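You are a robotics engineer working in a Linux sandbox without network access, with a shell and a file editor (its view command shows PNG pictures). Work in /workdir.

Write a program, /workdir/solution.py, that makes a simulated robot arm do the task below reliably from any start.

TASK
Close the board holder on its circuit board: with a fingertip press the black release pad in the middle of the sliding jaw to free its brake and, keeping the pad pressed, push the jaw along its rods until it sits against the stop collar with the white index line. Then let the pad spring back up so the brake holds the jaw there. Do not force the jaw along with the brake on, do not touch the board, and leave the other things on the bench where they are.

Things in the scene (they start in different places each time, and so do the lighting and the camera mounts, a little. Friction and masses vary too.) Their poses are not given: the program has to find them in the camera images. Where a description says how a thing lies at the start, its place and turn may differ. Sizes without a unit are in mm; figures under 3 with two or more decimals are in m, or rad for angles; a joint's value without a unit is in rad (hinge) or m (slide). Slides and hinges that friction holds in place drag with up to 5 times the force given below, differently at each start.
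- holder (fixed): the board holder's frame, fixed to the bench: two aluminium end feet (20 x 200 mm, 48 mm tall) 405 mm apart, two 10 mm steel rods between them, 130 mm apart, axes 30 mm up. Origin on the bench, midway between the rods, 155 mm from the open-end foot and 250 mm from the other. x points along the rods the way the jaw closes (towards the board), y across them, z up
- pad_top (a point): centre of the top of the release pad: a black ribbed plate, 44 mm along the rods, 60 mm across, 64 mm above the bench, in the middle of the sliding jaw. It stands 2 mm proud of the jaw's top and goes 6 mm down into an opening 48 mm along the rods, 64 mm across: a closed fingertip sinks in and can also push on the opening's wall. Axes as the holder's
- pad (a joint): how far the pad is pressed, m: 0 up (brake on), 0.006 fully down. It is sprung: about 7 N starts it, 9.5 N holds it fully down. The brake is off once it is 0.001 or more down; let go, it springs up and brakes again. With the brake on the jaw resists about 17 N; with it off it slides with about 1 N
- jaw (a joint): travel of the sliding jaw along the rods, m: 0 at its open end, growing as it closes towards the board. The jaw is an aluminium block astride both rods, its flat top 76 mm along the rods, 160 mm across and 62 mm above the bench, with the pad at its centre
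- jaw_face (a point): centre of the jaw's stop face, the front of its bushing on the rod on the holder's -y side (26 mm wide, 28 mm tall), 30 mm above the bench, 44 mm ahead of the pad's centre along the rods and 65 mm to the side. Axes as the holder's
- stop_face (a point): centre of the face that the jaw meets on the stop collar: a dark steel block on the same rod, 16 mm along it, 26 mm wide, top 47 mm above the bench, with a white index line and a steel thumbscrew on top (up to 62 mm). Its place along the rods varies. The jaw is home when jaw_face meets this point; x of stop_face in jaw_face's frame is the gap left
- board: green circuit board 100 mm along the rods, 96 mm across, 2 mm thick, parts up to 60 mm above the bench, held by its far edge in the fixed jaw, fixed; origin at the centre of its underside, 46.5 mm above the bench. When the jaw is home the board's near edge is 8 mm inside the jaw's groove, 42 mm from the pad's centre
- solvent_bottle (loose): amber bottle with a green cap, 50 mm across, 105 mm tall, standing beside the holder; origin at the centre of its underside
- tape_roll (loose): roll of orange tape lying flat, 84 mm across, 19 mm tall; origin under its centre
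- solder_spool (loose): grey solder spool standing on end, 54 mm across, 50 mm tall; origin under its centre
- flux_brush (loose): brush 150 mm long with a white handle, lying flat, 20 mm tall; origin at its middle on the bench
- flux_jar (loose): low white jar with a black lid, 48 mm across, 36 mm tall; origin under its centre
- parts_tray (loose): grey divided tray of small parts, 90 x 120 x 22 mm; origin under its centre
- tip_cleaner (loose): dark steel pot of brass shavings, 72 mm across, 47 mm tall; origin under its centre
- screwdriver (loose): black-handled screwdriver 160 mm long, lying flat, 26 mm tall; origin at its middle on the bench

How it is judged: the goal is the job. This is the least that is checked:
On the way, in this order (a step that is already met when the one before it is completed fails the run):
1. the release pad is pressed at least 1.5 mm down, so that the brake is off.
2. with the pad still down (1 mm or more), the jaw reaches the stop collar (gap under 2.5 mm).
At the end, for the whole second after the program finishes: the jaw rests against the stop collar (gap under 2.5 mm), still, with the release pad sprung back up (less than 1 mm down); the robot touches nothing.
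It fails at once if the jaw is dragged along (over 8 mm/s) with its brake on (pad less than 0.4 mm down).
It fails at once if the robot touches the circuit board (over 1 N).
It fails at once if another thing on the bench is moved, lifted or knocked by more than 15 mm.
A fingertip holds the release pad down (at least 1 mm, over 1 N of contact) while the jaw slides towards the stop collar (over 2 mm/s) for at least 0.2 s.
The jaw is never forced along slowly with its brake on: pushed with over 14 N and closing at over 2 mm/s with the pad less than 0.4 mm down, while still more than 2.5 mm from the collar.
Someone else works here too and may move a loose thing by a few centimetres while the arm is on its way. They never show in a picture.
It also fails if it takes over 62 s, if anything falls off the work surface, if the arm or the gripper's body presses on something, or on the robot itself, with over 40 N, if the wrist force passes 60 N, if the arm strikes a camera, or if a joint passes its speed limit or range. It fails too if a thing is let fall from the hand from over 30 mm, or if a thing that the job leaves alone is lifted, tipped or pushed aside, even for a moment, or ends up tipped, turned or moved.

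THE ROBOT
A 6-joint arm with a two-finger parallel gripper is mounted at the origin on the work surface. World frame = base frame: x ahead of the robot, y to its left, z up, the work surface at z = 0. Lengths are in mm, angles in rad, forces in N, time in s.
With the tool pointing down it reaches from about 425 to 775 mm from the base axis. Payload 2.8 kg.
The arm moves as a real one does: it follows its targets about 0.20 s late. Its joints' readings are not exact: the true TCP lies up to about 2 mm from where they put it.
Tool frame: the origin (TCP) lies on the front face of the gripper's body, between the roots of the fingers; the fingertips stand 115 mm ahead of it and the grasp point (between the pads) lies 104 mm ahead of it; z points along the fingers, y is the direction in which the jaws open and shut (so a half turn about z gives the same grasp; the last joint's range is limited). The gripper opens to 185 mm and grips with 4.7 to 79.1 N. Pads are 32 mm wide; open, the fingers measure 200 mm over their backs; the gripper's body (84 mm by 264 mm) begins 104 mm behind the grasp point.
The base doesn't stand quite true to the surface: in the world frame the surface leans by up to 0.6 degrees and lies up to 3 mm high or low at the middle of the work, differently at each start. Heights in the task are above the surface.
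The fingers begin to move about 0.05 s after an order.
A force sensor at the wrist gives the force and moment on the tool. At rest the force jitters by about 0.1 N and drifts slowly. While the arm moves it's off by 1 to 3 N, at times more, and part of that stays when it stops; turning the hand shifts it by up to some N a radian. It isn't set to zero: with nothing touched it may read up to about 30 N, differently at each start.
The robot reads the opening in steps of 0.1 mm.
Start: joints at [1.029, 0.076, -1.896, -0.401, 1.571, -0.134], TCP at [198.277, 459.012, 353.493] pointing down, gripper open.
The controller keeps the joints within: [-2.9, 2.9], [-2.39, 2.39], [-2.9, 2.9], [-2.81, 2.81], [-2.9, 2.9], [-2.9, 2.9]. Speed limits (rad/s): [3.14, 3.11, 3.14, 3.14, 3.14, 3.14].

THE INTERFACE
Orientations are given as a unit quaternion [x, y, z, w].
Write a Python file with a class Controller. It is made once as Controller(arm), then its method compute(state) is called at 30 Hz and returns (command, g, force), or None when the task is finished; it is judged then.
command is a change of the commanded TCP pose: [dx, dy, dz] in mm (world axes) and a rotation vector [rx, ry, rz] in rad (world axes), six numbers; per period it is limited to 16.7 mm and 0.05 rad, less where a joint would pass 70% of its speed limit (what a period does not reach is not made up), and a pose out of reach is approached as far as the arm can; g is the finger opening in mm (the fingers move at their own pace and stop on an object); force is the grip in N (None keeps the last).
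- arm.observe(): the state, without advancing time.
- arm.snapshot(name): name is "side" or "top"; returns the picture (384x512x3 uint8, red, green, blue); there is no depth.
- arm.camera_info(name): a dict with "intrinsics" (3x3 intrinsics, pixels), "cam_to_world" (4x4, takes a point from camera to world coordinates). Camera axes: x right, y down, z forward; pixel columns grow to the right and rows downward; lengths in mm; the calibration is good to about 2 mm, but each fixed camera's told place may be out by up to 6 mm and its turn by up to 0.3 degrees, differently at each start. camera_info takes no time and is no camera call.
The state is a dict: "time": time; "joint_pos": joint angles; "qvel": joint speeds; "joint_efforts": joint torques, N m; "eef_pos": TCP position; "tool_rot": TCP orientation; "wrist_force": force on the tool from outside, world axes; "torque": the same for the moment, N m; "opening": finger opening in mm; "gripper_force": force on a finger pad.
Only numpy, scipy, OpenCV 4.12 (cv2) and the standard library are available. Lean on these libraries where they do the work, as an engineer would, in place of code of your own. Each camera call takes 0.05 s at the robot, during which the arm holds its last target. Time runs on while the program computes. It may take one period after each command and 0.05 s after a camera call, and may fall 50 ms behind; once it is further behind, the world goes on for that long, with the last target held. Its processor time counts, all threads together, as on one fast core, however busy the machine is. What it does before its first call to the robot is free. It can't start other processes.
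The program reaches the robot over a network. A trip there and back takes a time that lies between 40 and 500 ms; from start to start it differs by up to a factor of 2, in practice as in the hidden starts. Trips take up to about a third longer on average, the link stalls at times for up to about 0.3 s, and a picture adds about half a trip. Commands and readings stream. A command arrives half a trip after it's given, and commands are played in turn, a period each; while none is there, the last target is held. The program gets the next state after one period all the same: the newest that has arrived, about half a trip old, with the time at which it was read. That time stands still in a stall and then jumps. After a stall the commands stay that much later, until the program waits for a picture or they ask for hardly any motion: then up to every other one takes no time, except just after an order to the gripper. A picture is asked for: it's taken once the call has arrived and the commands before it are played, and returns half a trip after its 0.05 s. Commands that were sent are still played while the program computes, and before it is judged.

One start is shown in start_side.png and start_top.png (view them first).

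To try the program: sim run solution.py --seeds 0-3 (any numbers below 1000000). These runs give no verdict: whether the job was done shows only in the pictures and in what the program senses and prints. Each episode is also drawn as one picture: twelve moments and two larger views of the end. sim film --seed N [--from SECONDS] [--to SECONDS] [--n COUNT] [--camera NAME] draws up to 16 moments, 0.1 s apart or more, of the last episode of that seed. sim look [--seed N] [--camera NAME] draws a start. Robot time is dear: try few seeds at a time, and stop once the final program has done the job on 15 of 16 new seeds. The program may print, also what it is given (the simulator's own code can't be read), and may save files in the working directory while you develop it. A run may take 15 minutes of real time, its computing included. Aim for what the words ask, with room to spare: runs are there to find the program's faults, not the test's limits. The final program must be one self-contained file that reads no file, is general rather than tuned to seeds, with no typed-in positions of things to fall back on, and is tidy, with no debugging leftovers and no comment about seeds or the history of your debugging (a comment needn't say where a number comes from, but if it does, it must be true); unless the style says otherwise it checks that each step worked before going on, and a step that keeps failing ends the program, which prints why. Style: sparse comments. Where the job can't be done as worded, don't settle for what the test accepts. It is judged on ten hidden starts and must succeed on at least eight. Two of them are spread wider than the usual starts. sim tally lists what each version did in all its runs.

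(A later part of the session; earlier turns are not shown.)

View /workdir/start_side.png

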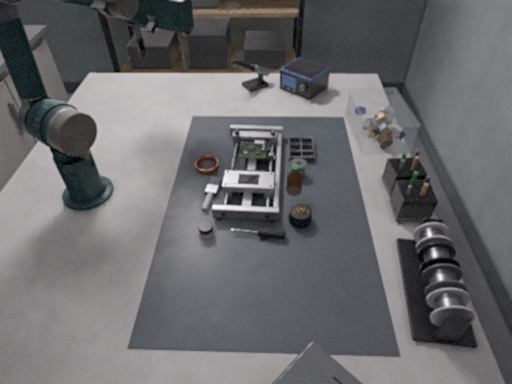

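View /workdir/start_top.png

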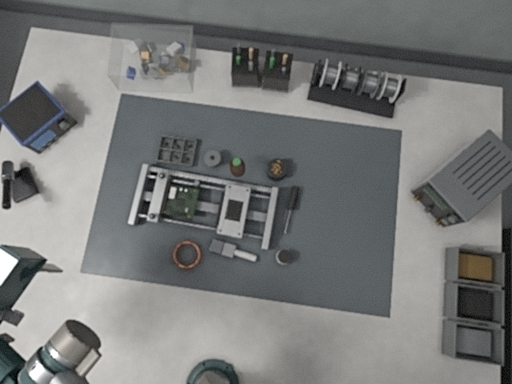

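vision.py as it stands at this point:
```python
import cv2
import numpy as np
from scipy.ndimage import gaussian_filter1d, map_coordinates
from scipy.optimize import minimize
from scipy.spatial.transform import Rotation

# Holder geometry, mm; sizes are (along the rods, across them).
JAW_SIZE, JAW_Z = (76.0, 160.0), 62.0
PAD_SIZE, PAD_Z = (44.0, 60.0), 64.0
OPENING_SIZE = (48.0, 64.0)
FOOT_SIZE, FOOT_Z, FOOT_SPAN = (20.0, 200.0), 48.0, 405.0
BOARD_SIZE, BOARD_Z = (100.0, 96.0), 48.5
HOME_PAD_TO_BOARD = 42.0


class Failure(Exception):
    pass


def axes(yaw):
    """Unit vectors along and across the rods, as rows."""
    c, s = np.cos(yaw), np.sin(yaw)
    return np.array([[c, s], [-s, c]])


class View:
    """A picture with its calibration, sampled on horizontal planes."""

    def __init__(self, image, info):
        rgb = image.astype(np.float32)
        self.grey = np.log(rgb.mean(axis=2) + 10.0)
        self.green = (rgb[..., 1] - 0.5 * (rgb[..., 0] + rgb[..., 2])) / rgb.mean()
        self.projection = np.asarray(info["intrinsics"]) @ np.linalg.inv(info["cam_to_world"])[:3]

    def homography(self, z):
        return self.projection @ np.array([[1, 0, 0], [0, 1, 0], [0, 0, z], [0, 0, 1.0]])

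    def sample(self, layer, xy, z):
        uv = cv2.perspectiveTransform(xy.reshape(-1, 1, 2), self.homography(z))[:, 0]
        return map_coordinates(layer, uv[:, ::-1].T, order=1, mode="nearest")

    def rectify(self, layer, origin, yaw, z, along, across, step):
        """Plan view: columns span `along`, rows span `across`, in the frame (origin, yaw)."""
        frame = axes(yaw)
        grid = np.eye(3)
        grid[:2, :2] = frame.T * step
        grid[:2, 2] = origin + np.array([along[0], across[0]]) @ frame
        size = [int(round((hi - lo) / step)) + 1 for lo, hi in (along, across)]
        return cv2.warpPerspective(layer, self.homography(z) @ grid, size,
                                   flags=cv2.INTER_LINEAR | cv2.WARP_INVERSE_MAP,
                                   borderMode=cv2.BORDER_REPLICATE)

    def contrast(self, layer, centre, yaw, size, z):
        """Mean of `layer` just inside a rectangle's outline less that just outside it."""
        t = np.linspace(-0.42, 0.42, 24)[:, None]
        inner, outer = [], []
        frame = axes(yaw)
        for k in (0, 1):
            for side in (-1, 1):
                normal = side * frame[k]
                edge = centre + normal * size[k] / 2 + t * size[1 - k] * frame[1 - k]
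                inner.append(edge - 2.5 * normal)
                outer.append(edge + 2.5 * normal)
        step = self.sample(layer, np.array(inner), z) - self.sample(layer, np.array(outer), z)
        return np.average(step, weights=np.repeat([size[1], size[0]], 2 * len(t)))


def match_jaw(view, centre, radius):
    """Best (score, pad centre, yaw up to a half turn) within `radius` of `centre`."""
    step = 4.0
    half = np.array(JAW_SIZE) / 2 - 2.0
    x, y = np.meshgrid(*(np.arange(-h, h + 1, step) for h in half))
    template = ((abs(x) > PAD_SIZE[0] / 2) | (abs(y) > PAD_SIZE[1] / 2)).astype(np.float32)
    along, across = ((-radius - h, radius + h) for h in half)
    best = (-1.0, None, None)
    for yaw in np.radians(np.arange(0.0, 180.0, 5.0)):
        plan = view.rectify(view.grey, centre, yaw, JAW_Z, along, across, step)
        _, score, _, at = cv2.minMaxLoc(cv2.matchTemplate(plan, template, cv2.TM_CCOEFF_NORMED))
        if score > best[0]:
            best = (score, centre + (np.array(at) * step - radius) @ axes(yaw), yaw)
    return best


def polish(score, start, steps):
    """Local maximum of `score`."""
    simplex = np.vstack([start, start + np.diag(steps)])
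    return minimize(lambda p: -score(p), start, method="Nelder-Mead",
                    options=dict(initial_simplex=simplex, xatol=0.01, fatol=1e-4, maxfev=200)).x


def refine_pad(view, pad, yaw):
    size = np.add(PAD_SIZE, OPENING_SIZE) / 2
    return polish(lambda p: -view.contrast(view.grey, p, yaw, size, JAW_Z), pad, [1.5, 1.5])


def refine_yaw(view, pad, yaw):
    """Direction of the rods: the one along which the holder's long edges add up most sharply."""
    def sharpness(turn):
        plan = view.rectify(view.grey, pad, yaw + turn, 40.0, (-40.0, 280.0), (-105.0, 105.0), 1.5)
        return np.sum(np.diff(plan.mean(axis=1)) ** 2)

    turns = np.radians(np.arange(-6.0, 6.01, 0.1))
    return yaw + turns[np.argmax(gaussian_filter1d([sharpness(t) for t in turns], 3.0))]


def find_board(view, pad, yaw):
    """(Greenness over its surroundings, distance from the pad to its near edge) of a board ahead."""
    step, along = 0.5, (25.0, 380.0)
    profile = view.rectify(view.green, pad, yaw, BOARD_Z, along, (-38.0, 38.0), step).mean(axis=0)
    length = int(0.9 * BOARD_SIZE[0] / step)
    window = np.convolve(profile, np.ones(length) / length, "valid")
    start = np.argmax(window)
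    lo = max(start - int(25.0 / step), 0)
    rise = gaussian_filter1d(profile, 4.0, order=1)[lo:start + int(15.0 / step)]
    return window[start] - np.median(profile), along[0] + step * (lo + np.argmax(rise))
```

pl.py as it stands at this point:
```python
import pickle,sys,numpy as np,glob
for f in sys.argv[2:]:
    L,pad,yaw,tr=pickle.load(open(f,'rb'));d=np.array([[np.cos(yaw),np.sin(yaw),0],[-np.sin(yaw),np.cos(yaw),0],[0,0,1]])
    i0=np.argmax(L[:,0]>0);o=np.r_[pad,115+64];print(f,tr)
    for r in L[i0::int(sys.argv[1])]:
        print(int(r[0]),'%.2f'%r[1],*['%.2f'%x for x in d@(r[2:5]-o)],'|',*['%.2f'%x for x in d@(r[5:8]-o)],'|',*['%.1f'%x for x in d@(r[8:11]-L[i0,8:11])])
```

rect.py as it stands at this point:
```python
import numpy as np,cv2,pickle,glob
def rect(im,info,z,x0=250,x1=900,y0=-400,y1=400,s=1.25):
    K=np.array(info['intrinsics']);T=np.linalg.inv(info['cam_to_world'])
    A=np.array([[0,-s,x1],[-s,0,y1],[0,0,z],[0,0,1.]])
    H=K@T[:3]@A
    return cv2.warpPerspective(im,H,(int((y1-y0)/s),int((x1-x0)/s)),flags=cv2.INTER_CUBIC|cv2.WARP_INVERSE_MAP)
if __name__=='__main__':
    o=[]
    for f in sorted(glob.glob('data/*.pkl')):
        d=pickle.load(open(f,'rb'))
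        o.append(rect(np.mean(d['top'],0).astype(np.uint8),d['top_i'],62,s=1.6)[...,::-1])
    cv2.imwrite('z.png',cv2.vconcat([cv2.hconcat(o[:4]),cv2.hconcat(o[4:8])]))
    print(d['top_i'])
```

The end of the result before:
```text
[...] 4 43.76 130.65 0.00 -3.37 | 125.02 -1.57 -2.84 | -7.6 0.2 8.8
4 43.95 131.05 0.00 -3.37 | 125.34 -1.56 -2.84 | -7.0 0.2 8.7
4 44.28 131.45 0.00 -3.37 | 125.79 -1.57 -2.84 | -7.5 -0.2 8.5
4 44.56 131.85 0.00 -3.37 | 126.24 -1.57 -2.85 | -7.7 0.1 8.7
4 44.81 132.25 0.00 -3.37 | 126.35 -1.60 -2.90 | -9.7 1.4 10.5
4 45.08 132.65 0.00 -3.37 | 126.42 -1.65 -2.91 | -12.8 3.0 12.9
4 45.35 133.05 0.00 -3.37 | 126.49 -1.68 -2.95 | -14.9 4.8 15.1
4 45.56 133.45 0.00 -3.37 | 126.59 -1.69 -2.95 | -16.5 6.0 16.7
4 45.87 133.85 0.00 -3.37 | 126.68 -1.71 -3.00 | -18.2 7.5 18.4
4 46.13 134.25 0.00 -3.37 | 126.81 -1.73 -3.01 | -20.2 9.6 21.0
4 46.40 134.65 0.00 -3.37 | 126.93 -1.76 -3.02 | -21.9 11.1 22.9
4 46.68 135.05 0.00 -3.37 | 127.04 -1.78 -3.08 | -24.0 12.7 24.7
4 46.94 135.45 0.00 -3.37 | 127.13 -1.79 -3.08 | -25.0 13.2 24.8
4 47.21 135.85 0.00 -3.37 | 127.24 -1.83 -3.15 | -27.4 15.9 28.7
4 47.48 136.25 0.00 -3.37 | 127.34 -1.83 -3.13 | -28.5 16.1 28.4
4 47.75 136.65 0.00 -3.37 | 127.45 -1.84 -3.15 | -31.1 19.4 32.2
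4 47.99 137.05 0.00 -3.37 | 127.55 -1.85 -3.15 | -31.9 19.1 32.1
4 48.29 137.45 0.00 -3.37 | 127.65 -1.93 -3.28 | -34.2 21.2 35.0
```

```bash
cd /workdir; cat > solution.py <<'E'
"""Close the board holder: press the jaw's release pad, slide the jaw to its stop, let go."""
from collections import deque

import cv2
import numpy as np
from scipy.ndimage import gaussian_filter1d, map_coordinates
from scipy.optimize import minimize
from scipy.spatial.transform import Rotation

# Holder geometry, mm; sizes are (along the rods, across them).
JAW_SIZE, JAW_Z = (76.0, 160.0), 62.0
PAD_SIZE, PAD_Z = (44.0, 60.0), 64.0
OPENING_SIZE = (48.0, 64.0)
BOARD_LENGTH, BOARD_Z = 100.0, 48.5
HOME_PAD_TO_BOARD = 42.0

DT = 1.0 / 30.0
UP = np.array([0.0, 0.0, 1.0])
FINGER_LENGTH = 115.0
GRIP_FORCE = 30.0
REACH = 775.0
TRAVEL_Z = 300.0

HOVER = 9.0             # mm over the pad, more than the error in its height
PRESS_DEPTH = 4.6       # mm of the pad's 6 mm stroke
TOUCH_FORCE = 4.0       # N, below the pad's preload
HARD_FORCE = 13.0       # N, more than the pad's spring can give
STOP_FORCE = 6.0        # N over the jaw's sliding drag
BLOCKED_FORCE = 13.0    # N along the rods, more than the free jaw can drag
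CREEP_SPEED = 2.0       # mm/s, keeps the overshoot from the link's delay small
GAP_TOLERANCE = 4.0     # mm, as good as the camera can judge the gap
DEADLINE = 56.0         # s, leaves time to lift off
ATTEMPT_TIME = 22.0     # s


class Failure(Exception):
    """A step did not work."""


def axes(yaw):
    """Unit vectors along and across the rods, as rows."""
    c, s = np.cos(yaw), np.sin(yaw)
    return np.array([[c, s], [-s, c]])


def ease(duration):
    """Share of a smooth move that is done after each period."""
    u = np.linspace(0.0, 1.0, int(np.ceil(duration / DT)) + 1)[1:]
    return u * u * (3.0 - 2.0 * u)


class View:
    """A picture with its calibration, sampled on horizontal planes."""

    def __init__(self, image, info):
        rgb = image.astype(np.float32)
        self.grey = np.log(rgb.mean(axis=2) + 10.0)
        self.green = (rgb[..., 1] - 0.5 * (rgb[..., 0] + rgb[..., 2])) / (rgb.mean() + 1.0)
        pose = np.asarray(info["cam_to_world"])
        self.eye = pose[:3, 3]
        self.projection = np.asarray(info["intrinsics"]) @ np.linalg.inv(pose)[:3]

    def homography(self, z):
        return self.projection @ np.array([[1, 0, 0], [0, 1, 0], [0, 0, z], [0, 0, 1.0]])

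    def rectify(self, layer, origin, yaw, z, along, across, step):
        """Plan view in the frame (origin, yaw): columns span `along`, rows span `across`."""
        frame = axes(yaw)
        grid = np.eye(3)
        grid[:2, :2] = frame.T * step
        grid[:2, 2] = origin + np.array([along[0], across[0]]) @ frame
        size = [int(round((hi - lo) / step)) + 1 for lo, hi in (along, across)]
        return cv2.warpPerspective(layer, self.homography(z) @ grid, size,
                                   flags=cv2.INTER_LINEAR | cv2.WARP_INVERSE_MAP,
                                   borderMode=cv2.BORDER_REPLICATE)

    def match_jaw(self, centre, radius, yaws):
        """(Pad centre, yaw) of the best bright plate with a dark middle, or None."""
        step = 4.0
        half = np.array(JAW_SIZE) / 2 - 2.0
        x, y = np.meshgrid(*(np.arange(-h, h + 1, step) for h in half))
        template = ((abs(x) > PAD_SIZE[0] / 2) | (abs(y) > PAD_SIZE[1] / 2)).astype(np.float32)
        along, across = ((-radius - h, radius + h) for h in half)
        best_score, best = 0.75, None
        for yaw in yaws:
            plan = self.rectify(self.grey, centre, yaw, JAW_Z, along, across, step)
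            _, score, _, at = cv2.minMaxLoc(cv2.matchTemplate(plan, template, cv2.TM_CCOEFF_NORMED))
            if score > best_score:
                best_score, best = score, (centre + (np.array(at) * step - radius) @ axes(yaw), yaw)
        return best

    def find_pad(self, near, radius, yaw):
        """Pad centre, fitted to its outline, for a known direction of the rods; or None."""
        match = self.match_jaw(near, radius, [yaw])
        if match is None:
            return None
        frame, size = axes(yaw), np.add(PAD_SIZE, OPENING_SIZE) / 2
        t = np.linspace(-0.42, 0.42, 24)[:, None]
        inner, outer = (np.vstack([side * frame[k] * (size[k] / 2 + margin) + t * size[1 - k] * frame[1 - k]
                                   for k in (0, 1) for side in (-1, 1)]) for margin in (-2.5, 2.5))

        def brightness(xy):
            uv = cv2.perspectiveTransform(xy[:, None], self.homography(JAW_Z))[:, 0]
            return map_coordinates(self.grey, uv[:, ::-1].T, order=1, mode="nearest").mean()

        simplex = match[0] + np.array([[0.0, 0.0], [1.5, 0.0], [0.0, 1.5]])
        return minimize(lambda p: brightness(p + inner) - brightness(p + outer), match[0],
                        method="Nelder-Mead", options=dict(initial_simplex=simplex, xatol=0.02)).x

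    def refine_yaw(self, pad, yaw):
        """Direction of the rods: the one along which the holder's long edges add up most sharply."""
        def sharpness(turn):
            plan = self.rectify(self.grey, pad, yaw + turn, 40.0, (-40.0, 280.0), (-105.0, 105.0), 1.5)
            return np.sum(np.diff(plan.mean(axis=1)) ** 2)

        turns = np.radians(np.arange(-7.0, 7.01, 0.1))
        return yaw + turns[np.argmax(gaussian_filter1d([sharpness(t) for t in turns], 3.0))]

    def find_board(self, pad, yaw):
        """(Greenness, distance to the near edge) of the greenest stretch ahead of the pad."""
        step, along = 0.5, (25.0, 380.0)
        plan = self.rectify(self.green, pad, yaw, BOARD_Z, along, (-38.0, 38.0), step)
        profile = np.maximum(plan - np.median(plan), 0.0).mean(axis=0)
        length = int(0.9 * BOARD_LENGTH / step)
        stretches = np.convolve(profile, np.ones(length) / length, "valid")
        start = np.argmax(stretches)
        first = max(start - int(25.0 / step), 0)
        rise = gaussian_filter1d(profile, 4.0, order=1)[first:start + int(15.0 / step)]
        return stretches[start], along[0] + step * (first + np.argmax(rise))

    def find_holder(self):
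        """(Pad centre, direction of closing, travel left), or None."""
        match = self.match_jaw(np.zeros(2), REACH + 25.0, np.radians(np.arange(0.0, 180.0, 5.0)))
        if match is None:
            return None
        pad, yaw = match
        yaw = self.refine_yaw(pad, max((yaw, yaw + np.pi), key=lambda a: self.find_board(pad, a)[0]))
        pad = self.find_pad(pad, 12.0, yaw)
        if pad is None:
            return None
        greenness, edge = self.find_board(pad, yaw)
        return (pad, yaw, edge - HOME_PAD_TO_BOARD) if greenness > 0.025 else None


def fuse(sightings):
    """Point at the jaw's height that is nearest to the rays of the (view, point) sightings."""
    weights = []
    for view, xy in sightings:
        ray = np.append(xy, JAW_Z) - view.eye
        weights.append(np.eye(2) - np.outer(ray[:2], ray[:2]) / (ray @ ray))
    return np.linalg.solve(sum(weights), sum(w @ xy for w, (_, xy) in zip(weights, sightings)))


class Controller:
    """Each step is a generator that yields one command a period."""

    def __init__(self, arm):
        self.arm = arm
        self.state = None
        self.stale = 0
        self.forces = deque(maxlen=3)
        self.tare = np.zeros(3)
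        self.target = self.rotation = None
        self.touch_z = None
        self.job = self.run()

    def compute(self, state):
        if self.state is None:
            self.target = np.array(state["eef_pos"], float)
            self.rotation = Rotation.from_quat(state["tool_rot"])
        else:
            self.stale = 0 if state["time"] > self.state["time"] else self.stale + 1
        self.state = state
        if not self.stale:
            self.forces.append(np.array(state["wrist_force"], float))
        command = next(self.job, None)
        return None if command is None else (command, 0.0, GRIP_FORCE)

    @property
    def position(self):
        return np.array(self.state["eef_pos"], float)

    @property
    def force(self):
        return np.median(self.forces, axis=0) - self.tare

    # Motion

    def command(self, target, rotation=None):
        rotation = self.rotation if rotation is None else rotation
        change = np.concatenate([target - self.target, (rotation * self.rotation.inv()).as_rotvec()])
        self.target, self.rotation = target, rotation
        return change

    def feel(self, velocity):
        """One period of a guarded move, which waits while the link is stalled."""
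        if self.state["time"] > DEADLINE:
            raise Failure("out of time")
        return self.command(self.target + velocity * DT * (self.stale < 3))

    def settle(self, least=0.6):
        """Hold until the readings have caught up and show the arm at rest."""
        start = since = self.state["time"]
        anchor = self.position
        while True:
            yield self.command(self.target)
            now = self.state["time"]
            if np.linalg.norm(self.position - anchor) > 0.15:
                anchor, since = self.position, now
            if now - start > 3.0 or (now - start > least and now - since > 0.25):
                return

    def line(self, goal, duration):
        start = self.target
        for u in ease(duration):
            yield self.command(start + u * (goal - start))

    def swing(self, goal, rotation):
        """Move round the base, which keeps the hand within its reach."""
        start, end = (np.array([np.hypot(p[0], p[1]), np.arctan2(p[1], p[0]), p[2]])
                      for p in (self.target, goal))
        first = self.rotation
        turn = (rotation * first.inv()).as_rotvec()
        for u in ease(max(1.0, np.linalg.norm(goal - self.target) / 280.0, np.linalg.norm(turn) / 0.7)):
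            radius, angle, z = start + u * (end - start)
            yield self.command(np.array([radius * np.cos(angle), radius * np.sin(angle), z]),
                               Rotation.from_rotvec(u * turn) * first)

    def rise(self):
        """Leave the pad slowly, then go up to travel height."""
        if self.target[2] < TRAVEL_Z - 1.0:
            yield from self.line(self.target + 10.0 * UP, 1.2)
            yield from self.line(np.append(self.target[:2], TRAVEL_Z), 0.9)

    # Steps

    def look(self, camera):
        return View(self.arm.snapshot(camera), self.arm.camera_info(camera))

    def survey(self):
        """(Pad as the top camera sees it, the second camera's correction, yaw, travel left)."""
        for _ in range(3):
            top = self.look("top")
            found = top.find_holder()
            if found is not None:
                break
        else:
            raise Failure("the holder's jaw and board were not found in the top picture")
        pad, yaw, travel = found
        side = self.look("side")
        side_pad = side.find_pad(pad, 28.0, yaw)
        correction = np.zeros(2) if side_pad is None else fuse([(top, pad), (side, side_pad)]) - pad
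        return pad, correction, yaw, travel

    def find_pad_again(self, near, radius, yaw):
        for _ in range(3):
            pad = self.look("top").find_pad(near, radius, yaw)
            if pad is not None:
                return pad
        raise Failure("the jaw was not found again in the top picture")

    def hover(self, xy, duration):
        """Bring the closed fingertips just over the pad and zero the force reading."""
        z = PAD_Z + FINGER_LENGTH + HOVER if self.touch_z is None else self.touch_z + 5.0
        goal = np.append(xy, z)
        yield from self.line(goal, duration)
        for _ in range(3):
            yield from self.settle()
            error = goal - self.position
            if np.linalg.norm(error) < 3.5 and self.state["opening"] < 2.0:
                self.tare = np.mean(self.forces, axis=0)
                return
            if np.linalg.norm(error) > 20.0:
                break
            yield from self.line(self.target + error, 0.5)
        raise Failure("the closed fingers did not arrive over the pad")

    def press(self):
        """Press straight down; True if the fingertips sank in against the pad's spring alone."""
        while self.force[2] < TOUCH_FORCE:
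            if self.position[2] < PAD_Z + FINGER_LENGTH - HOVER - 1.0:
                raise Failure("nothing was felt at the pad's height")
            yield self.feel(-2.5 * UP)
        self.touch_z = self.position[2]
        # The arm runs on by about a millimetre after the last command.
        while self.touch_z - self.position[2] < PRESS_DEPTH - 0.9 and self.force[2] < HARD_FORCE:
            yield self.feel(-1.5 * UP)
        yield from self.settle()
        print("DBG press", self.state["time"], self.touch_z - 179, self.touch_z - self.position[2], self.force)
        return self.touch_z - self.position[2] > 3.3 and self.force[2] > TOUCH_FORCE

    def engage(self, pad, yaw):
        """Release the brake; if the fingertips catch on the opening's rim, try beside it."""
        # The fingers' thin side faces along the rods; of the two such turns take the wrist's easier one.
        azimuth = np.arctan2(pad[1], pad[0])
        heading = azimuth + (yaw - azimuth) % np.pi - np.pi / 2
        yield from self.swing(np.append(pad, TRAVEL_Z), Rotation.from_euler("xz", [np.pi, heading]))
        for shift in (0.0, 9.0, -9.0):
            yield from self.hover(pad + shift * axes(yaw).sum(axis=0), 0.6 if shift else 1.3)
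            if (yield from self.press()):
                return
            yield from self.line(self.target + 10.0 * UP, 0.8)
        raise Failure("the pad would not go down")

    def slide(self, yaw, travel):
        """Push the jaw along with the pad held down until the collar stops it."""
        ahead = np.append(axes(yaw)[0], 0.0)
        start, first_z = self.position, self.target[2]
        relief = 0.0

        def advance():
            return (self.position - start) @ ahead

        def resistance():
            return -self.force @ ahead

        def hold_depth():
            """Vertical speed that keeps the pad down, and yields if it bottoms on a sloping bench."""
            nonlocal relief
            if self.force[2] > HARD_FORCE:
                relief = min(relief + DT, 1.5)
            if self.position[2] > self.touch_z - 1.5:
                raise Failure("the fingertips lost the pad")
            speed = 0.8 * (self.touch_z - PRESS_DEPTH + relief - self.position[2])
            return UP * speed * (abs(self.target[2] + speed * DT - first_z) < 3.0)

        drags = []
        run = max(travel - 3.0, 0.0)
        for step in run * np.diff(ease(1.0 + run / 28.0), prepend=0.0):
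            if resistance() > BLOCKED_FORCE:
                break
            if advance() > 0.3 * run + 2.0:
                drags.append(resistance())
            if self.stale >= 3:
                while self.stale:
                    yield self.command(self.target)
            yield self.feel(ahead * step / DT + hold_depth())

        # The fingertips may slip over the pad as far as the opening's wall before the force builds.
        limit = STOP_FORCE + (np.median(drags) if drags else 5.0)
        print("DBG slid", self.state["time"], advance(), limit, self.force)
        while resistance() < limit:
            while resistance() < limit:
                if advance() > travel + OPENING_SIZE[0] - 15.0:
                    raise Failure("the stop collar was not felt")
                yield self.feel(ahead * CREEP_SPEED + hold_depth())
            yield from self.settle(0.5)
        print("DBG stop", self.state["time"], "over", advance() - travel, resistance(), self.force, self.touch_z - self.position[2], relief)
        if advance() < travel - GAP_TOLERANCE - 2.0:
            raise Failure(f"the jaw stuck {travel - advance():.0f} mm short of the collar")
        # Ease the push, but never pull: the pad's friction would draw the jaw back.
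        lead = (self.target - self.position) @ ahead
        yield from self.line(self.target - ahead * max(lead - 1.5, 0.0), 0.5)

    def close_holder(self):
        lookout = self.target, self.rotation
        pad, correction, yaw, travel = self.survey()
        ahead = axes(yaw)[0]
        home = pad + travel * ahead
        print("DBG survey", pad, correction, correction @ ahead, np.degrees(yaw), travel)
        for _ in range(3):
            trouble = None
            try:
                yield from self.engage(pad + correction, yaw)
                yield from self.slide(yaw, travel)
            except Failure as failure:
                trouble = failure
            yield from self.rise()
            if self.state["time"] > DEADLINE - 2.0:
                raise trouble or Failure("the collar was felt, but no time is left for a last look")
            yield from self.swing(*lookout)
            pad = self.find_pad_again((pad + home) / 2, abs(travel) / 2 + 20.0, yaw)
            travel = (home - pad) @ ahead
            if trouble is None and travel < GAP_TOLERANCE:
                print(f"Done: the jaw is at the collar (gap seen: {travel:.1f} mm) and the pad is let go.")
                return
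            trouble = trouble or Failure(f"the jaw is seen {travel:.1f} mm short of the collar")
            if self.state["time"] > DEADLINE - ATTEMPT_TIME:
                break
            print(f"Trying again: {trouble}.")
        raise trouble

    def run(self):
        try:
            yield from self.close_holder()
        except Failure as failure:
            print(f"Stopped: {failure}.")
        yield from self.settle(0.3)
E
cat > mkdev.py <<'E'
s=open('solution.py').read()
s+='''
import pickle
np.set_printoptions(precision=1,suppress=True)
class Controller(Controller):
    log=[]
    def survey(self):
        r=super().survey(); self.sv=r; return r
    def look(self,c):
        im=self.arm.snapshot(c);i=self.arm.camera_info(c)
        self.pics=getattr(self,'pics',[])+[(c,im,i)]
        return View(im,i)
    def compute(self,st):
        r=super().compute(st)
        self.log.append([int(self.tare.any()),st['time'],*self.target,*st['eef_pos'],*st['wrist_force']])
        if hasattr(self,'sv') and (r is None or len(self.log)%90==0):
            p,c,y,t=self.sv
            pickle.dump((np.array(self.log),p+c,y,t),open('/workdir/log_%d.pkl'%p[0],'wb'))
            if r is None: pickle.dump(self.pics,open('/workdir/data2/%d_%d.pkl'%tuple(p),'wb'))
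        return r
'''
open('dev.py','w').write(s)
E
mkdir -p data2; rm log_*; cat > tv2.py <<'E'
from solution import *
import pickle,glob,time
for f in sorted(glob.glob('data/*.pkl')):
    d=pickle.load(open(f,'rb'))
    for k in (0,1):
        t=time.process_time();v=View(d['top'][k],d['top_i']);p,y,tr=v.find_holder();t=time.process_time()-t
        print(f,p.round(1),np.degrees(y).round(1),tr,round(v.find_board(p,y)[0],3),round(v.find_board(p,y+np.pi)[0],3),View(d['side'][k],d['side_i']).find_pad(p,28,y).round(1),round(t,2))
E
python3 tv2.py && python3 mkdev.py && sim run dev.py --seeds 0-2
```

```text
data/0_1101.pkl [ 513.1 -243.8] 68.0 118.5 0.063 0.007 [ 512.6 -243.2] 0.19
data/0_1101.pkl [ 512.9 -243.8] 68.0 118.0 0.064 0.006 [ 512.6 -243.3] 0.19
data/1_1099.pkl [584.2 -84.1] 94.1 65.5 0.059 0.002 [585.9 -87.4] 0.19
data/1_1099.pkl [584.2 -84.2] 94.1 66.0 0.059 0.002 [585.8 -87.4] 0.18
data/2_1097.pkl [513.4 -72.9] 63.7 114.0 0.068 0.002 [506.3 -71.9] 0.18
data/2_1097.pkl [513.4 -72.9] 63.7 114.0 0.068 0.002 [506.3 -71.9] 0.18
data/3_1098.pkl [657.7  27. ] 113.9 87.0 0.058 0.003 [662.6   8.8] 0.19
data/3_1098.pkl [657.8  27. ] 113.9 87.5 0.059 0.004 [662.7   9. ] 0.18
data/4_1858.pkl [606.8 -87.8] 74.8 72.0 0.052 0.002 [604.7 -83.5] 0.19
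data/4_1858.pkl [606.8 -87.7] 74.8 72.0 0.052 0.002 [604.7 -83.6] 0.19
data/5_1852.pkl [ 494.1 -172.5] 78.0 104.5 0.06 0.004 [ 494.1 -173.9] 0.19
data/5_1852.pkl [ 494.  -172.5] 78.0 104.5 0.06 0.004 [ 494.1 -173.9] 0.19
data/6_1849.pkl [ 488.8 -152.6] 67.1 84.0 0.067 0.003 [ 489.4 -152.7] 0.19
data/6_1849.pkl [ 488.8 -152.6] 67.1 83.5 0.067 0.003 [ 489.4 -152.4] 0.19
data/7_1855.pkl [625.6 -52.9] 83.2 114.5 0.046 0.003 [631. -46.] 0.18
data/7_1855.pkl [625.8 -52.9] 83.2 115.0 0.046 0.003 [631.1 -46.2] 0.18
seed 0: ran (37.46 s, 0.15 s of it while the program computed)
  peaks (forces smoothed over 0.04 s; joint_speed as a share of its limit): {'wrist_N': 18.67, 'joint_speed': 0.26}
  printed:
    DBG survey [513.4 -72.9] [-3.5  0.2] -1.365198026282262 63.69999999999998 114.0
    DBG press 12.3833 1.7225622550979267 4.412015704527249 [-5.4  1.5  8. ]
    DBG slid 17.3333 103.93648643091451 9.495858496566393 [-6.1 -0.9  8.3]
    DBG stop 29.4667 over 13.287292845595502 12.118906004257871 [-9.1 -9.  13.5] 4.723252089041694 0.0
    Done: the jaw is at the collar (gap seen: -0.4 mm) and the pad is let go.
seed 1: ran (38.89 s, 0.16 s of it while the program computed)
  peaks (forces smoothed over 0.04 s; joint_speed as a share of its limit): {'wrist_N': 13.25, 'joint_speed': 0.23}
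  printed:
    DBG survey [657.7  27. ] [ 2.8 -5.8] -6.389454877854631 113.89999999999998 87.0
    DBG press 14.2167 -1.7287765503963328 4.509231087463888 [-6.5  0.3  8. ]
    DBG slid 18.1833 74.64719456229912 9.596257854268377 [ 2.2 -2.9  8.2]
    DBG stop 31.1167 over 13.819493382467954 11.980724684367114 [ 8.7 -9.3  4. ] 4.500328824766996 0.0
    Done: the jaw is at the collar (gap seen: -0.9 mm) and the pad is let go.
seed 2: ran (39.35 s, 0.17 s of it while the program computed)
  peaks (forces smoothed over 0.04 s; joint_speed as a share of its limit): {'wrist_N': 15.84, 'joint_speed': 0.27}
  printed:
    DBG survey [ 513.1 -243.8] [-0.2  0.3] 0.16550460508835588 67.99999999999997 118.5
    DBG press 14.525 -2.7489154431251563 4.288325020226097 [-4.7  2.9  7.7]
    DBG slid 19.7583 108.46933171248013 9.583401845699827 [-2.2 -3.3  8.3]
    DBG stop 31.4333 over 12.5000325591011 11.469761460082823 [-6.2 -9.9 10.4] 4.6331902231112 0.0
    Done: the jaw is at the collar (gap seen: -0.9 mm) and the pad is let go.
seed 0 drawn, picture: /workdir/pics/film_14_0.png
seed 1 drawn, picture: /workdir/pics/film_14_1.png
seed 2 drawn, picture: /workdir/pics/film_14_2.png
3 run
```

View /workdir/pics/film_14_1.png

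```bash
cd /workdir; python3 pl.py 6 log_657.pkl | awk 'NR<2 || ($2>9 && $2<20) || ($2>29 && $2<34.5)'
```

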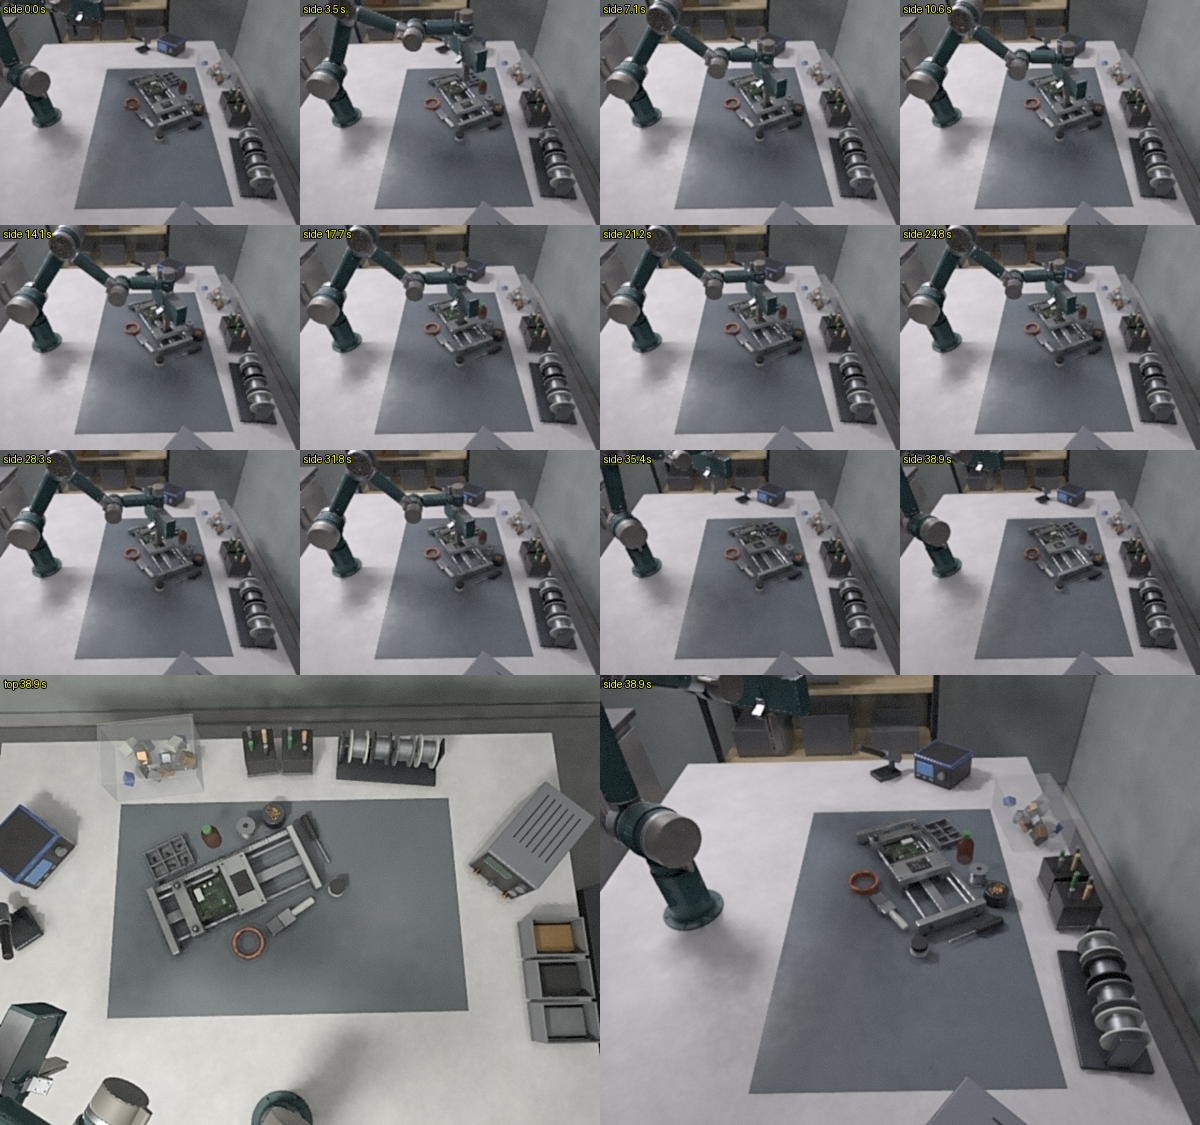

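```text
log_657.pkl 87.0
1 9.17 0.00 0.00 0.92 | 0.19 -0.24 3.11 | -0.2 -0.1 -0.1
1 9.37 0.00 0.00 0.42 | 0.19 -0.24 2.61 | -0.2 -0.2 -0.0
1 9.58 0.00 0.00 -0.08 | 0.20 -0.25 2.07 | 0.1 -0.3 0.1
1 9.78 0.00 0.00 -0.58 | 0.18 -0.25 1.58 | -0.2 -0.2 0.1
1 9.97 0.00 0.00 -1.08 | 0.20 -0.24 1.11 | -0.0 -0.0 -0.3
1 10.18 0.00 0.00 -1.58 | 0.12 -0.21 0.57 | -0.0 -0.3 0.2
1 10.38 0.00 0.00 -2.08 | 0.14 -0.22 0.08 | -0.3 -0.4 -0.1
1 10.58 0.00 0.00 -2.58 | 0.12 -0.20 -0.44 | -0.1 -0.5 -0.1
1 10.76 0.00 0.00 -3.08 | 0.12 -0.20 -0.87 | -0.0 -0.2 -0.3
1 10.99 0.00 0.00 -3.58 | 0.13 -0.23 -1.39 | 0.1 0.3 1.1
1 11.19 0.00 0.00 -4.08 | 0.11 -0.24 -1.66 | 1.7 3.1 4.8
1 11.39 0.00 0.00 -4.38 | 0.11 -0.24 -2.04 | 2.0 4.2 6.1
1 11.57 0.00 0.00 -4.68 | 0.11 -0.24 -2.46 | 2.1 4.6 6.3
1 11.79 0.00 0.00 -4.98 | 0.10 -0.23 -2.94 | 2.3 4.7 6.5
1 11.98 0.00 0.00 -5.28 | 0.12 -0.24 -3.28 | 2.0 4.8 6.7
1 12.12 0.00 0.00 -5.58 | 0.12 -0.23 -3.47 | 2.3 4.9 6.8
1 12.39 0.00 0.00 -5.88 | 0.11 -0.23 -3.94 | 2.2 5.1 7.0
1 12.58 0.00 0.00 -6.18 | 0.11 -0.24 -4.21 | 2.6 5.2 7.3
1 12.78 0.00 0.00 -6.48 | 0.11 -0.22 -4.51 | 2.7 5.4 7.6
1 12.97 0.00 0.00 -6.78 | 0.12 -0.24 -4.72 | 2.7 5.4 7.6
1 13.15 0.00 0.00 -7.08 | 0.12 -0.23 -5.04 | 2.8 5.6 7.8
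1 13.33 0.00 0.00 -7.38 | 0.11 -0.23 -5.28 | 2.8 5.6 7.8
1 13.58 0.00 0.00 -7.53 | 0.12 -0.22 -5.65 | 2.8 5.9 7.9
1 13.79 0.00 0.00 -7.53 | 0.11 -0.22 -5.99 | 2.8 5.7 7.9
1 13.97 0.00 0.00 -7.53 | 0.12 -0.23 -6.17 | 3.0 5.9 7.9
1 14.18 0.00 0.00 -7.53 | 0.12 -0.22 -6.24 | 2.9 5.8 8.1
1 14.38 0.61 0.00 -7.55 | 0.13 -0.22 -6.25 | 3.0 5.9 8.0
1 14.56 2.35 0.00 -7.56 | 0.12 -0.23 -6.23 | 3.1 5.9 8.0
1 14.76 5.10 0.00 -7.57 | 0.13 -0.19 -6.27 | 2.8 5.2 8.0
1 14.99 8.74 0.00 -7.58 | 0.21 -0.06 -6.37 | 1.3 2.4 8.1
1 15.19 13.13 0.00 -7.55 | 0.36 0.15 -6.54 | -2.5 -1.0 7.9
1 15.39 18.14 0.00 -7.47 | 2.47 0.18 -7.32 | -3.9 -3.6 8.4
1 15.53 23.67 0.00 -7.29 | 5.29 0.14 -7.45 | -3.3 -2.9 8.4
1 15.76 29.57 0.00 -7.11 | 10.40 0.15 -7.43 | -2.9 -2.9 7.8
1 15.95 35.72 0.00 -6.94 | 14.41 0.15 -7.38 | -4.0 -2.5 8.5
1 16.17 42.00 0.00 -6.78 | 20.14 0.15 -7.25 | -3.0 -2.4 8.5
1 16.38 48.28 0.00 -6.64 | 26.54 0.14 -7.11 | -3.7 -2.3 8.4
1 16.59 54.43 0.00 -6.53 | 32.99 0.14 -7.02 | -3.3 -1.8 8.2
1 16.80 60.33 0.00 -6.43 | 39.52 0.13 -6.91 | -3.6 -1.7 8.2
1 16.94 65.86 0.00 -6.34 | 43.97 0.12 -6.86 | -3.8 -1.7 8.9
1 17.18 70.87 0.00 -6.26 | 51.08 0.12 -6.78 | -3.3 -1.8 8.0
1 17.38 75.26 0.00 -6.19 | 56.83 0.12 -6.71 | -4.0 -1.0 7.5
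1 17.57 78.90 0.00 -6.13 | 62.26 0.11 -6.67 | -3.4 -1.0 8.0
1 17.79 81.65 0.00 -6.08 | 67.43 0.11 -6.64 | -3.5 -1.1 8.1
1 17.96 83.39 0.00 -6.03 | 70.88 0.11 -6.62 | -3.4 -0.9 7.8
1 18.15 84.00 0.00 -5.99 | 74.27 0.10 -6.59 | -3.6 -0.9 8.1
1 18.38 84.40 0.00 -5.95 | 77.21 0.10 -6.56 | -3.8 -0.7 8.3
1 18.57 84.80 -0.00 -5.92 | 78.78 0.10 -6.52 | -3.5 -0.4 8.0
1 18.79 85.20 -0.00 -5.89 | 79.53 0.11 -6.49 | -3.5 -0.6 8.1
1 18.92 85.60 -0.00 -5.87 | 79.78 0.11 -6.47 | -3.8 -0.6 8.0
1 19.19 86.00 -0.00 -5.85 | 80.34 0.11 -6.41 | -3.8 -0.5 8.0
1 19.36 86.40 -0.00 -5.84 | 80.67 0.11 -6.41 | -3.7 -0.7 7.9
1 19.57 86.80 -0.00 -5.83 | 81.12 0.11 -6.39 | -3.7 -0.7 8.0
1 19.78 87.20 -0.00 -5.82 | 81.51 0.10 -6.37 | -3.9 -0.5 8.1
1 19.94 87.60 -0.00 -5.81 | 81.82 0.11 -6.38 | -3.7 -0.5 7.9
1 29.13 105.93 -0.00 -6.02 | 98.72 0.20 -6.32 | -6.8 -0.6 8.0
1 29.35 106.33 -0.00 -6.02 | 99.14 0.21 -6.34 | -7.3 -0.2 8.0
1 29.57 106.73 -0.00 -6.02 | 99.64 0.20 -6.33 | -7.1 -0.5 8.1
1 29.78 107.13 -0.00 -6.01 | 100.09 0.19 -6.35 | -6.9 -0.2 8.1
1 29.93 107.53 -0.00 -6.01 | 100.41 0.19 -6.34 | -7.3 -0.2 8.0
1 30.17 107.93 -0.00 -6.01 | 100.61 0.20 -6.32 | -8.1 -0.9 7.4
1 30.37 108.33 -0.00 -6.01 | 100.69 0.21 -6.29 | -9.0 -1.6 6.8
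1 30.59 108.53 -0.00 -6.02 | 100.82 0.23 -6.26 | -10.3 -2.7 5.5
1 30.75 108.53 -0.00 -6.02 | 100.88 0.23 -6.23 | -11.0 -3.3 4.8
1 30.99 108.53 -0.00 -6.02 | 100.94 0.25 -6.24 | -12.1 -4.1 4.1
1 31.19 107.90 -0.00 -6.02 | 100.96 0.25 -6.23 | -12.0 -4.1 4.1
1 31.39 104.59 -0.00 -6.02 | 100.96 0.26 -6.24 | -12.0 -4.1 4.0
1 31.59 102.44 -0.00 -6.02 | 100.95 0.25 -6.23 | -12.0 -4.2 4.1
1 31.79 102.44 -0.00 -5.28 | 100.95 0.25 -6.21 | -12.1 -4.1 4.1
1 31.95 102.44 -0.00 -3.42 | 100.86 0.28 -6.24 | -6.1 -3.5 6.3
1 32.12 102.44 -0.00 -1.02 | 100.85 0.28 -6.22 | -4.7 -3.3 6.9
1 32.38 102.44 -0.00 1.39 | 100.81 0.39 -5.73 | -5.3 -6.4 6.3
1 32.58 102.44 -0.00 3.24 | 100.85 0.41 -3.69 | -5.0 -4.8 6.7
1 32.78 102.44 -0.00 3.98 | 101.04 0.58 -1.59 | -3.8 -4.1 6.4
1 32.98 102.44 -0.00 18.75 | 102.03 1.54 -1.06 | 0.2 0.0 0.2
1 33.16 102.44 -0.00 52.78 | 102.00 0.88 2.17 | 0.3 -0.2 0.3
1 33.33 102.44 -0.00 90.66 | 101.98 0.60 6.88 | -0.5 -0.2 -0.5
1 33.56 102.44 -0.00 116.99 | 101.84 0.13 31.33 | 1.9 0.1 -1.6
1 33.76 107.16 -0.11 121.40 | 101.66 -0.36 66.54 | -0.1 -0.2 -1.6
1 33.97 141.71 0.23 124.31 | 101.57 -0.64 101.96 | -0.8 -0.4 0.2
1 34.19 202.06 5.55 129.49 | 103.12 -0.29 119.63 | -1.3 0.7 -0.1
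1 34.36 277.98 21.27 136.28 | 118.62 -1.71 124.43 | -2.6 -0.2 0.9
```

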